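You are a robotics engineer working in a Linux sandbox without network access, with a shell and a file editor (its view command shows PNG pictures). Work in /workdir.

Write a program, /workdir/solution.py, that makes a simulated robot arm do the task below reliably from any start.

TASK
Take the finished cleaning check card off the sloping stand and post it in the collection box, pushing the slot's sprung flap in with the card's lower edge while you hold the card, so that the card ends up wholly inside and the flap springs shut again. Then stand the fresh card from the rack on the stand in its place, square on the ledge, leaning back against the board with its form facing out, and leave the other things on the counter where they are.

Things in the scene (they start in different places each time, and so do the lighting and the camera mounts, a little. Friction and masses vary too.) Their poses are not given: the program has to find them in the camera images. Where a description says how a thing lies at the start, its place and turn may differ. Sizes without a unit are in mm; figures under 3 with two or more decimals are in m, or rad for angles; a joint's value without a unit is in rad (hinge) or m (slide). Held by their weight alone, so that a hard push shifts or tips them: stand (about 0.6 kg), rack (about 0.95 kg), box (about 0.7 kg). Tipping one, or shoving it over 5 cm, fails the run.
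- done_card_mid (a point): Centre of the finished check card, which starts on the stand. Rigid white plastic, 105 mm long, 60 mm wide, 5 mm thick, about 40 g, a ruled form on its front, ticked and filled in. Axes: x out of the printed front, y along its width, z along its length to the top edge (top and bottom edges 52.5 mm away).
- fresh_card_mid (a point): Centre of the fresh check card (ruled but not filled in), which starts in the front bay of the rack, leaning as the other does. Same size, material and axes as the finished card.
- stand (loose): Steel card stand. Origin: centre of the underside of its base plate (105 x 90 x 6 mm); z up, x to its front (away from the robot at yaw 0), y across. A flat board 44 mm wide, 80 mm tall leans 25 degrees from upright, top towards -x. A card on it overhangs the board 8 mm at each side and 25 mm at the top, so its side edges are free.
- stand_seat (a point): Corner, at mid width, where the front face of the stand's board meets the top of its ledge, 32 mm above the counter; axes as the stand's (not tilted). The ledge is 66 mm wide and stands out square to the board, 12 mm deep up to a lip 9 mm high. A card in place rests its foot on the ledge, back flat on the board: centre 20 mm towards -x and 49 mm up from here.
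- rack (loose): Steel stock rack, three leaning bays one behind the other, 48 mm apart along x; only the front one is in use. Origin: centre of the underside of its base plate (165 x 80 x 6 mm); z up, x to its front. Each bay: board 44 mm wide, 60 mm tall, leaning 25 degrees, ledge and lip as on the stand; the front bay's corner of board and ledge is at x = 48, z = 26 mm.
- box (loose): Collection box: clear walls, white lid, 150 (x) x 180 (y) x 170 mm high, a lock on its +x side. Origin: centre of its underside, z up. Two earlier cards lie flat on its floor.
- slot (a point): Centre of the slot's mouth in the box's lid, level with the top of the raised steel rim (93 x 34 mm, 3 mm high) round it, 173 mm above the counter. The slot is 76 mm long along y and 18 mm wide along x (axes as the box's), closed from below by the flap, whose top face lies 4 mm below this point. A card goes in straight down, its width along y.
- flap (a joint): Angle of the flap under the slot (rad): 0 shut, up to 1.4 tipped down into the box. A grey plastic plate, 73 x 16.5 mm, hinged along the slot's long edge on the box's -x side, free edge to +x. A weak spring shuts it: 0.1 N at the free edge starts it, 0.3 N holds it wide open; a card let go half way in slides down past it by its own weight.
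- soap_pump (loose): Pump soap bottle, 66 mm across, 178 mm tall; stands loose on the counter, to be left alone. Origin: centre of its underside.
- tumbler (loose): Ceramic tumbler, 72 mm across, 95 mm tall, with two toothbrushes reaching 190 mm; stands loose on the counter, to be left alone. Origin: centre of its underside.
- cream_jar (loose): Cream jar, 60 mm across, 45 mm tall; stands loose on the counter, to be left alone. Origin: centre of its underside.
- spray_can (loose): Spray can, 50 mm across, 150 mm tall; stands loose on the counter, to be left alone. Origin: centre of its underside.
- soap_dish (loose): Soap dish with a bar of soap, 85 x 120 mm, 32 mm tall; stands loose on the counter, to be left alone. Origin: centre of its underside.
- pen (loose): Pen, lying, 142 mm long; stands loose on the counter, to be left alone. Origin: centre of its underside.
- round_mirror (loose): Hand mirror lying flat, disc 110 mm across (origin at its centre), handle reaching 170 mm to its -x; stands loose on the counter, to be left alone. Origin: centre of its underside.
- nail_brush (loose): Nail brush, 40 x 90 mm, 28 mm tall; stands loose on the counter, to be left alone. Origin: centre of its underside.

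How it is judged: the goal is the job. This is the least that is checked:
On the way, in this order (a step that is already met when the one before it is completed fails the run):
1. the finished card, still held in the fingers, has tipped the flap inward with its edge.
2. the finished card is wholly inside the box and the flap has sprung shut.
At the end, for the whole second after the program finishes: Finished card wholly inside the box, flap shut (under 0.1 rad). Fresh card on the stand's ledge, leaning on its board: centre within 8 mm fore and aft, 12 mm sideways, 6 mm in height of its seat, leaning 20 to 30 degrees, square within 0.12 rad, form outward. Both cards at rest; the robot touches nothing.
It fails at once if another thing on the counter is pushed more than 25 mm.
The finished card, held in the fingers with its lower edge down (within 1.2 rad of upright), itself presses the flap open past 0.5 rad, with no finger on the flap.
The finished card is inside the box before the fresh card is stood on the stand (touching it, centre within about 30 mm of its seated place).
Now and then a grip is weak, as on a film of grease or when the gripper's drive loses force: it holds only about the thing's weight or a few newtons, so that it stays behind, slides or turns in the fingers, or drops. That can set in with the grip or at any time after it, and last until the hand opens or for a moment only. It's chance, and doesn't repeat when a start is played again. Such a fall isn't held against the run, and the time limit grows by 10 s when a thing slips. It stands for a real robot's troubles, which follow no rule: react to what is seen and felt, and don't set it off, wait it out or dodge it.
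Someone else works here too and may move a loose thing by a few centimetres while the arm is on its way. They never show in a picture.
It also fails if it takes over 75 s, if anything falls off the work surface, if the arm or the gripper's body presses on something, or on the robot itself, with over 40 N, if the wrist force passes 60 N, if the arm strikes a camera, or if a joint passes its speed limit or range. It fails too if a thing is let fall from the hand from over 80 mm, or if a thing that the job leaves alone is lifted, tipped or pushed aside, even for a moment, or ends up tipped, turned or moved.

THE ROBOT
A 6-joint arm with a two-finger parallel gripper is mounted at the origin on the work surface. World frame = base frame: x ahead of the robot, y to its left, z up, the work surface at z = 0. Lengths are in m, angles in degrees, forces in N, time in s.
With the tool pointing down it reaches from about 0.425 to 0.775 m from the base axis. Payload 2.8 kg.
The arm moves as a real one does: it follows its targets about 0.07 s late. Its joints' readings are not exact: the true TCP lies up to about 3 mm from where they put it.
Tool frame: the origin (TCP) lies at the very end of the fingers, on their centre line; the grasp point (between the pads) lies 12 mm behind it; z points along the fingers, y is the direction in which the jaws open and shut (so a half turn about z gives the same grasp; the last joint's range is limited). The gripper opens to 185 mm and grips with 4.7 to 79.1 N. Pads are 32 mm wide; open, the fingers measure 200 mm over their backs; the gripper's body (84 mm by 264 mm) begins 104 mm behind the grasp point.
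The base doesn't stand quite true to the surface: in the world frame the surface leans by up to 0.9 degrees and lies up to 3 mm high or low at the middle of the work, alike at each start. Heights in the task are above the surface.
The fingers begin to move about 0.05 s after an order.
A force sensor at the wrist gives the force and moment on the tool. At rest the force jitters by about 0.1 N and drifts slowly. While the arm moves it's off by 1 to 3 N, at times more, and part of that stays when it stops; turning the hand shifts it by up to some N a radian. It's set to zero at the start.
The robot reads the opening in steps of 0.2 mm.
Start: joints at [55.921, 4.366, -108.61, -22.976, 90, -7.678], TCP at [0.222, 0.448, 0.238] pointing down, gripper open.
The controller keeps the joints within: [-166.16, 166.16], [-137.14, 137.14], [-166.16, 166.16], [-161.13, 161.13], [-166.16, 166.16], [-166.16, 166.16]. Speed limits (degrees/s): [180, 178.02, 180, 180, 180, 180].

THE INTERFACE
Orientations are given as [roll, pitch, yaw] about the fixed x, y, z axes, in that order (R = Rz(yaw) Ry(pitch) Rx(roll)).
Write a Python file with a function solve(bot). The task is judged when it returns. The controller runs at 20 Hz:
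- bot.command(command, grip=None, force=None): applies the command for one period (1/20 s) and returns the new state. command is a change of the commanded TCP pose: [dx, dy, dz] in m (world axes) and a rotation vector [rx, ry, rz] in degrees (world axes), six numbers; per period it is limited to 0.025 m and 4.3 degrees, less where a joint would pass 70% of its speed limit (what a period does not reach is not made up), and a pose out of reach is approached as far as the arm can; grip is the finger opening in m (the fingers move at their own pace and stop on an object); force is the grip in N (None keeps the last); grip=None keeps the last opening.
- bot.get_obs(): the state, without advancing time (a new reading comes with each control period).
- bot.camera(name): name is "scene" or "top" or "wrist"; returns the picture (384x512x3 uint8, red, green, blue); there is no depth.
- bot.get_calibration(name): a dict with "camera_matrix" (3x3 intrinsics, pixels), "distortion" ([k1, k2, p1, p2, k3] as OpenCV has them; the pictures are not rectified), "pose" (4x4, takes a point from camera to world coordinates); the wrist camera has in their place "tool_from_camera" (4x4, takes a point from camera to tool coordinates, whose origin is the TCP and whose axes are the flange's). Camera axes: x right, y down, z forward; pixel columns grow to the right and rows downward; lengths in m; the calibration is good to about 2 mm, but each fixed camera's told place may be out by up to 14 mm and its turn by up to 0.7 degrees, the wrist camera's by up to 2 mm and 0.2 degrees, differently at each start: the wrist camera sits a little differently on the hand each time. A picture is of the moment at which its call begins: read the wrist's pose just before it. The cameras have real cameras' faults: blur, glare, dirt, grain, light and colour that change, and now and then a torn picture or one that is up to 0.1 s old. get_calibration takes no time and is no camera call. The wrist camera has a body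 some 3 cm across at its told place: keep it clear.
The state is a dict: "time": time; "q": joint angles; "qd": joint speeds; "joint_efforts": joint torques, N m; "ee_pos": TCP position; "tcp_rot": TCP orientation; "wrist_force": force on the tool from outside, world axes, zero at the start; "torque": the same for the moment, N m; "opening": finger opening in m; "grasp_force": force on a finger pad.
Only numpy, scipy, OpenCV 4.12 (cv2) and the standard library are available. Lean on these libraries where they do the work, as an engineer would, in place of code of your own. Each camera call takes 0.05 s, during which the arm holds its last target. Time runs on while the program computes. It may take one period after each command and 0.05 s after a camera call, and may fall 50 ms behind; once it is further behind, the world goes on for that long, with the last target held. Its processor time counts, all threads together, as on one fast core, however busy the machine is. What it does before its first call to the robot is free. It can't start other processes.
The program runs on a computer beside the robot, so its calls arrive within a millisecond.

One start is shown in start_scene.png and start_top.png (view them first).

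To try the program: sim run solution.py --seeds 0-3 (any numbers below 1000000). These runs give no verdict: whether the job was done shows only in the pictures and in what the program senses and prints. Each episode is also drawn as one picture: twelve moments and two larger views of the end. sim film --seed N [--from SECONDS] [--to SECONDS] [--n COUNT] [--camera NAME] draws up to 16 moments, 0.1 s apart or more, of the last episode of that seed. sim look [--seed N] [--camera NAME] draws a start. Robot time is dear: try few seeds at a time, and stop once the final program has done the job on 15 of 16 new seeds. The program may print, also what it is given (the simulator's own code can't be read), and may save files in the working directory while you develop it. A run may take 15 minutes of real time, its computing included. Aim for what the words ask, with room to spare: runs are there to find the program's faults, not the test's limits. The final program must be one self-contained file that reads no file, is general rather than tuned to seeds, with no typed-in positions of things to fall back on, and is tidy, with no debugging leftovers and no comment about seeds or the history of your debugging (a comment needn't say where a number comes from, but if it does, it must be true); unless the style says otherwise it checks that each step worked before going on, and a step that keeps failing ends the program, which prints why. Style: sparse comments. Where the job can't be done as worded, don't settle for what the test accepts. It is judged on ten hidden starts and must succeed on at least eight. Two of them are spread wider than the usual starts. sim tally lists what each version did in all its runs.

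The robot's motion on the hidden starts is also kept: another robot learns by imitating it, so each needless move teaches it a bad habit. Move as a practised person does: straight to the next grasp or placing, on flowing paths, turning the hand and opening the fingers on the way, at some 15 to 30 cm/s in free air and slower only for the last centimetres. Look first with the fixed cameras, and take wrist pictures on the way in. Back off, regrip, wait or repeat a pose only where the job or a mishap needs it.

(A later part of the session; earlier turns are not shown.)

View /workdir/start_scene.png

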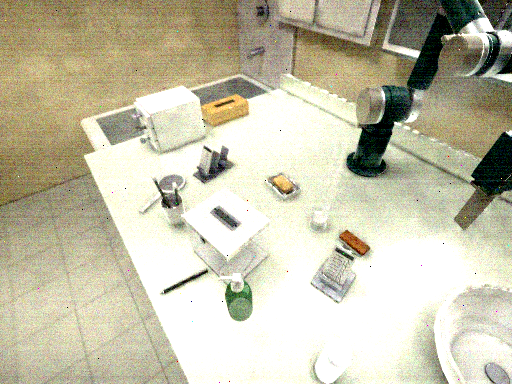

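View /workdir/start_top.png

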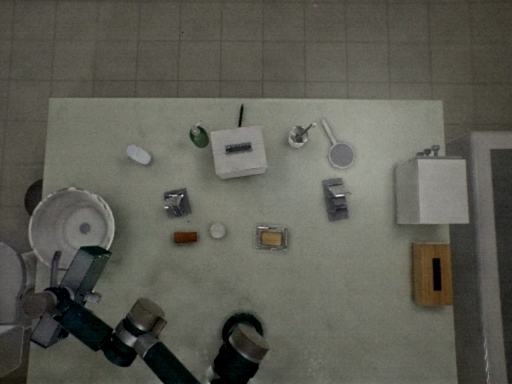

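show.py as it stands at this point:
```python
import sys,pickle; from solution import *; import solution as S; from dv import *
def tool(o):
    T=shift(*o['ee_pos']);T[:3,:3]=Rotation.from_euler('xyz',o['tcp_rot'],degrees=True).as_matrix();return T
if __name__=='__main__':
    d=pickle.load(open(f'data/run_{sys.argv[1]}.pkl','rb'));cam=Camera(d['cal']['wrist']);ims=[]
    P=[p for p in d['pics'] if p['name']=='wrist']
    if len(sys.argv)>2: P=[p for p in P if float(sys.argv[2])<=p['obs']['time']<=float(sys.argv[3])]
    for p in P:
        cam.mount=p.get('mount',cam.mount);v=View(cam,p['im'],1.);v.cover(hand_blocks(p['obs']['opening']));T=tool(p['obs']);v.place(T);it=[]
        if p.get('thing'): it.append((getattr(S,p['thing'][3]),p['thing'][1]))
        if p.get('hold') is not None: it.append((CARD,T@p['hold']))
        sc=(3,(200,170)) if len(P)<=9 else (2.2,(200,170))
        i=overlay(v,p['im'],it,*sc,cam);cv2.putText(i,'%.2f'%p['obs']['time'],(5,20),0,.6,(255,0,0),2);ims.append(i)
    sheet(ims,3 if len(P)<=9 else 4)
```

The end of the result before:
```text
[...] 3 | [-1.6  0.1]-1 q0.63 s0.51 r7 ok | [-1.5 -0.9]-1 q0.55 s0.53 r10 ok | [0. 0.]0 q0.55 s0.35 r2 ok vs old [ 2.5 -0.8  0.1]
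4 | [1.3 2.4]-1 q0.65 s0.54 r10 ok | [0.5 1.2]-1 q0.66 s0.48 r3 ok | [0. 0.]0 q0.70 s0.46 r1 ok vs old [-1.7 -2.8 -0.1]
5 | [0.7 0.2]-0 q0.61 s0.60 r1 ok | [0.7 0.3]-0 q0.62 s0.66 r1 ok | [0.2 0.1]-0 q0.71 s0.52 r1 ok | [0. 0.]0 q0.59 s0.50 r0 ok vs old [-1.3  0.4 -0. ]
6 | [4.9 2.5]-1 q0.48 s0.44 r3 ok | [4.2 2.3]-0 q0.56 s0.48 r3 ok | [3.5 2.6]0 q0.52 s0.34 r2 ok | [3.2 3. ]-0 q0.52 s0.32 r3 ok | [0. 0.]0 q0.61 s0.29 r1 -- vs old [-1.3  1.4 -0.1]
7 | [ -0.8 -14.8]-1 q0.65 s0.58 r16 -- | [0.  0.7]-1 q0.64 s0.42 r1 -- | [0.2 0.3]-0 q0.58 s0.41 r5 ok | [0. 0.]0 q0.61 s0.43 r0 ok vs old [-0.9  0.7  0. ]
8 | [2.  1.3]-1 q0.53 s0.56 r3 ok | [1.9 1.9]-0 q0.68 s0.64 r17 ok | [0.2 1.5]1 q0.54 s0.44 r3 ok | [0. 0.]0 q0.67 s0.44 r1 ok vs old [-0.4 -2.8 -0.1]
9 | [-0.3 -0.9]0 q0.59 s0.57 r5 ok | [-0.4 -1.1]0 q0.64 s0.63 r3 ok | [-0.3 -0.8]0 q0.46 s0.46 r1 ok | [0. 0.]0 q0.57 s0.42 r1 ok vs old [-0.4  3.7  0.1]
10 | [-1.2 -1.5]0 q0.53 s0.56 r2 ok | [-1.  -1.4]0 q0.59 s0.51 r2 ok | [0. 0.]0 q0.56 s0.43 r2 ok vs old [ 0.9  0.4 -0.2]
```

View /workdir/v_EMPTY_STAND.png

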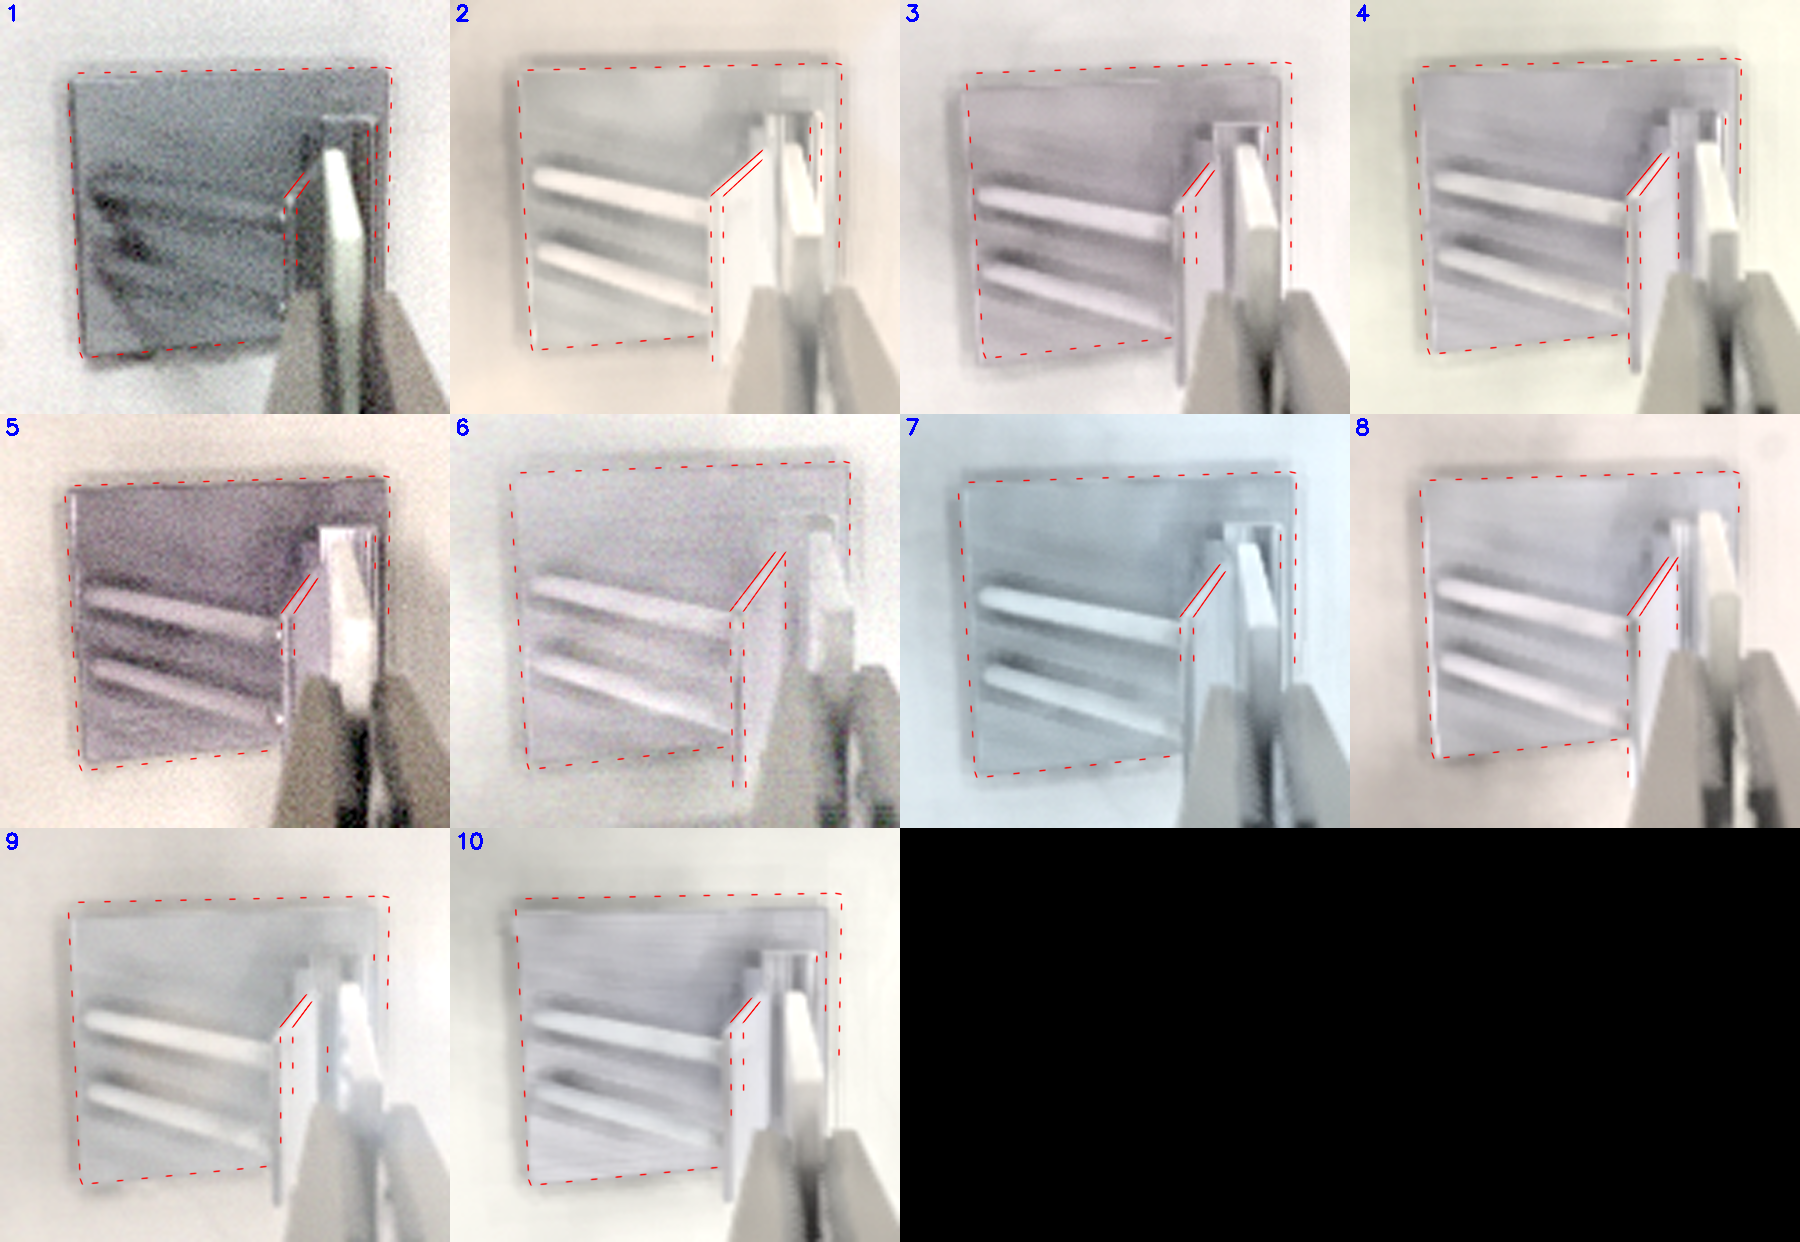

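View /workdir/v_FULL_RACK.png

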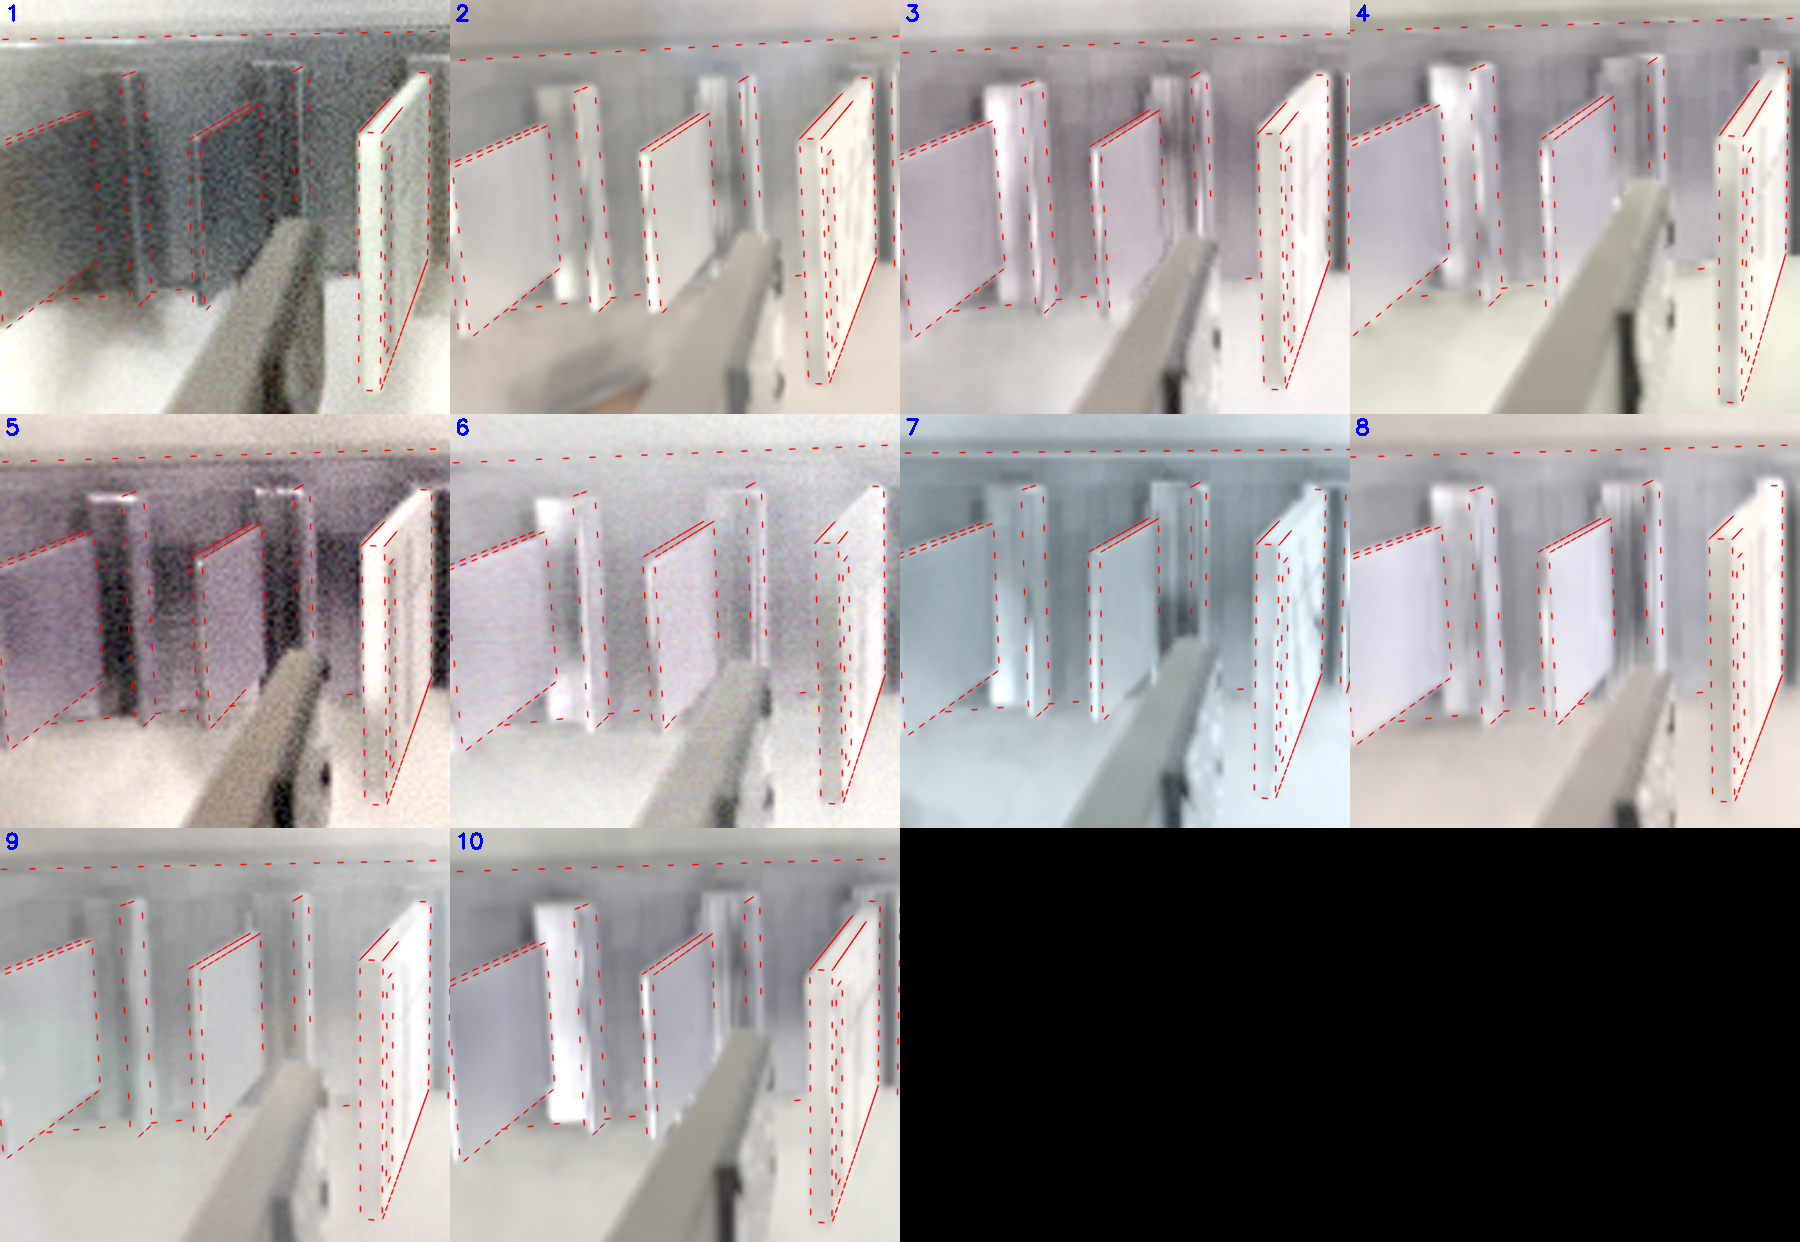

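```bash
cd /workdir; cat > t9.py <<'E'
from show import *
np.set_printoptions(precision=1,suppress=True,linewidth=200)
D=[];ims=[]
for s in range(3,11):
    d=pickle.load(open(f'data/run_{s}.pkl','rb'))
    def mk(p):
        cam=Camera(d['cal']['wrist']);cam.mount=p['mount'];v=View(cam,p['im'],1.);v.cover(hand_blocks(p['obs']['opening']))
        if p['hold'] is not None: v.cover(CARD.solids,p['hold'])
        v.place(tool(p['obs']));return v
    p=[q for q in d['pics'] if q.get('thing') and q['thing'][3]=='FULL_STAND'][-1];v=mk(p);T=p['thing'][1]
    T,_=v.search(FULL_STAND,[T],grid(.008,.008,.001),0);T,q=v.fit(FULL_STAND,T,T,Thing.PRIOR,(2,2,2))
    p=[q for q in d['pics'] if q.get('thing') and q['thing'][3]=='EMPTY_STAND'][-1];w=mk(p)
    D.append((v,w,T));ims.append(overlay(w,p['im'],[(EMPTY_STAND,T)],3.6,(125,115),w.camera))
sheet(ims,4)
def strut(y,x0,u,w):
    a=np.array([x0,0,6.]);b=apply(STAND_SEAT,np.array([-3,0,u])*MM)*1e3;L=norm(b-a)
    return Block(pose(a*MM,lean=-np.degrees(np.arctan2(b[0]-a[0],b[2]-a[2]))),(-w/2,w/2),(y-w/2,y+w/2),(0,L),.5,0,1)
best=[]
for y in (8,9,10,11,12,13,14):
  for w in (3,4,5,6):
    for x0 in (-48,-44,-40):
      for u in (50,60,70,78):
        sh=Shape([strut(y,x0,u,w),strut(-y,x0,u,w)])
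        best.append((np.mean([v.scores(sh,[T],np.zeros((1,3)),0)[0,0] for v,_,T in D]),y,w,x0,u))
best.sort(reverse=True);print(best[:6])
for e in (2,3,4,5,6):
    sh=Shape([Block(ORIGIN,(-52.5-e,52.5+e),(-45-e,45+e),(0,.05),1.0)]);print('halo',e,np.array([v.scores(sh,[T],np.zeros((1,3)),0)[0,0] for v,_,T in D])*10)
pickle.dump(best[0],open('data/strut.pkl','wb'))
rng=np.random.default_rng(0)
def test(name,sh):
    out=[]
    for _,w,T in D:
        r=[]
        for k in range(6):
            T0=shift(*rng.uniform(-.01,.01,2))@T
            R,_=w.search(sh,[T0],grid(.02,.02,.004),1.2);R,q=w.fit(sh,R,R,Thing.PRIOR);r.append((*(inv(T)@R)[:2,3]*1e3,q))
        out.append(r)
    o=np.array(out);print(name,'x',o[...,0].mean(1),o[...,0].std(1).mean().round(1),'y',o[...,1].mean(1),o[...,1].std(1).mean().round(1),'q %.2f'%o[...,2].mean())
_,y,w,x0,u=best[0];ST=[strut(y,x0,u,w),strut(-y,x0,u,w)]
halo=lambda t:Block(ORIGIN,(-56.5,56.5),(-49,49),(0,.05),.6,0,t,solid=False)
test('base',EMPTY_STAND);test('strut',Shape(STAND_BLOCKS+ST));test('halo',Shape(STAND_BLOCKS+[halo(.4)]));test('both',Shape(STAND_BLOCKS+ST+[halo(.4)]))
E
python3 t9.py
```

View /workdir/v.png

```text
[(np.float32(0.70291966), 9, 4, -44, 60), (np.float32(0.6799983), 9, 4, -48, 60), (np.float32(0.6346638), 10, 4, -44, 60), (np.float32(0.6272321), 9, 4, -44, 70), (np.float32(0.62666106), 9, 3, -44, 60), (np.float32(0.61750996), 10, 4, -44, 70)]
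halo 2 [7.2 5.8 5.5 4.8 6.1 8.  4.4 6.3]
halo 3 [4.8 5.5 3.6 5.1 6.5 7.1 4.7 5.9]
halo 4 [2.8 4.6 2.3 4.3 6.4 4.9 4.4 4.7]
halo 5 [2.1 3.8 1.8 3.6 5.8 3.1 3.8 3.9]
halo 6 [1.8 2.6 1.6 3.  5.  2.5 3.2 3.7]
base x [ 0.9  1.5  1.9  1.8 -0.2  1.1  0.8  1.4] 1.0 y [-0.6 -3.1 -4.7 -2.6  0.8 -1.   0.1  0.1] 1.7 q 0.59
strut x [ 0.6  0.4  2.7 -0.1 -0.5  0.6  0.8  0. ] 1.0 y [-4.2 -1.9 -2.9 -3.   1.6 -1.6 -0.  -0.8] 2.0 q 0.64
halo x [ 0.7  1.1  2.1  1.8 -0.1 -0.2  1.   1. ] 0.3 y [-3.3 -4.4 -4.6 -3.2  0.1 -2.8 -1.8 -1.7] 0.6 q 0.62
both x [ 0.9  1.3  2.1  1.2 -0.7  1.3  0.7  0.4] 0.6 y [-2.5 -3.3 -3.6 -4.9 -1.  -0.6 -0.8 -2.5] 0.8 q 0.61
```

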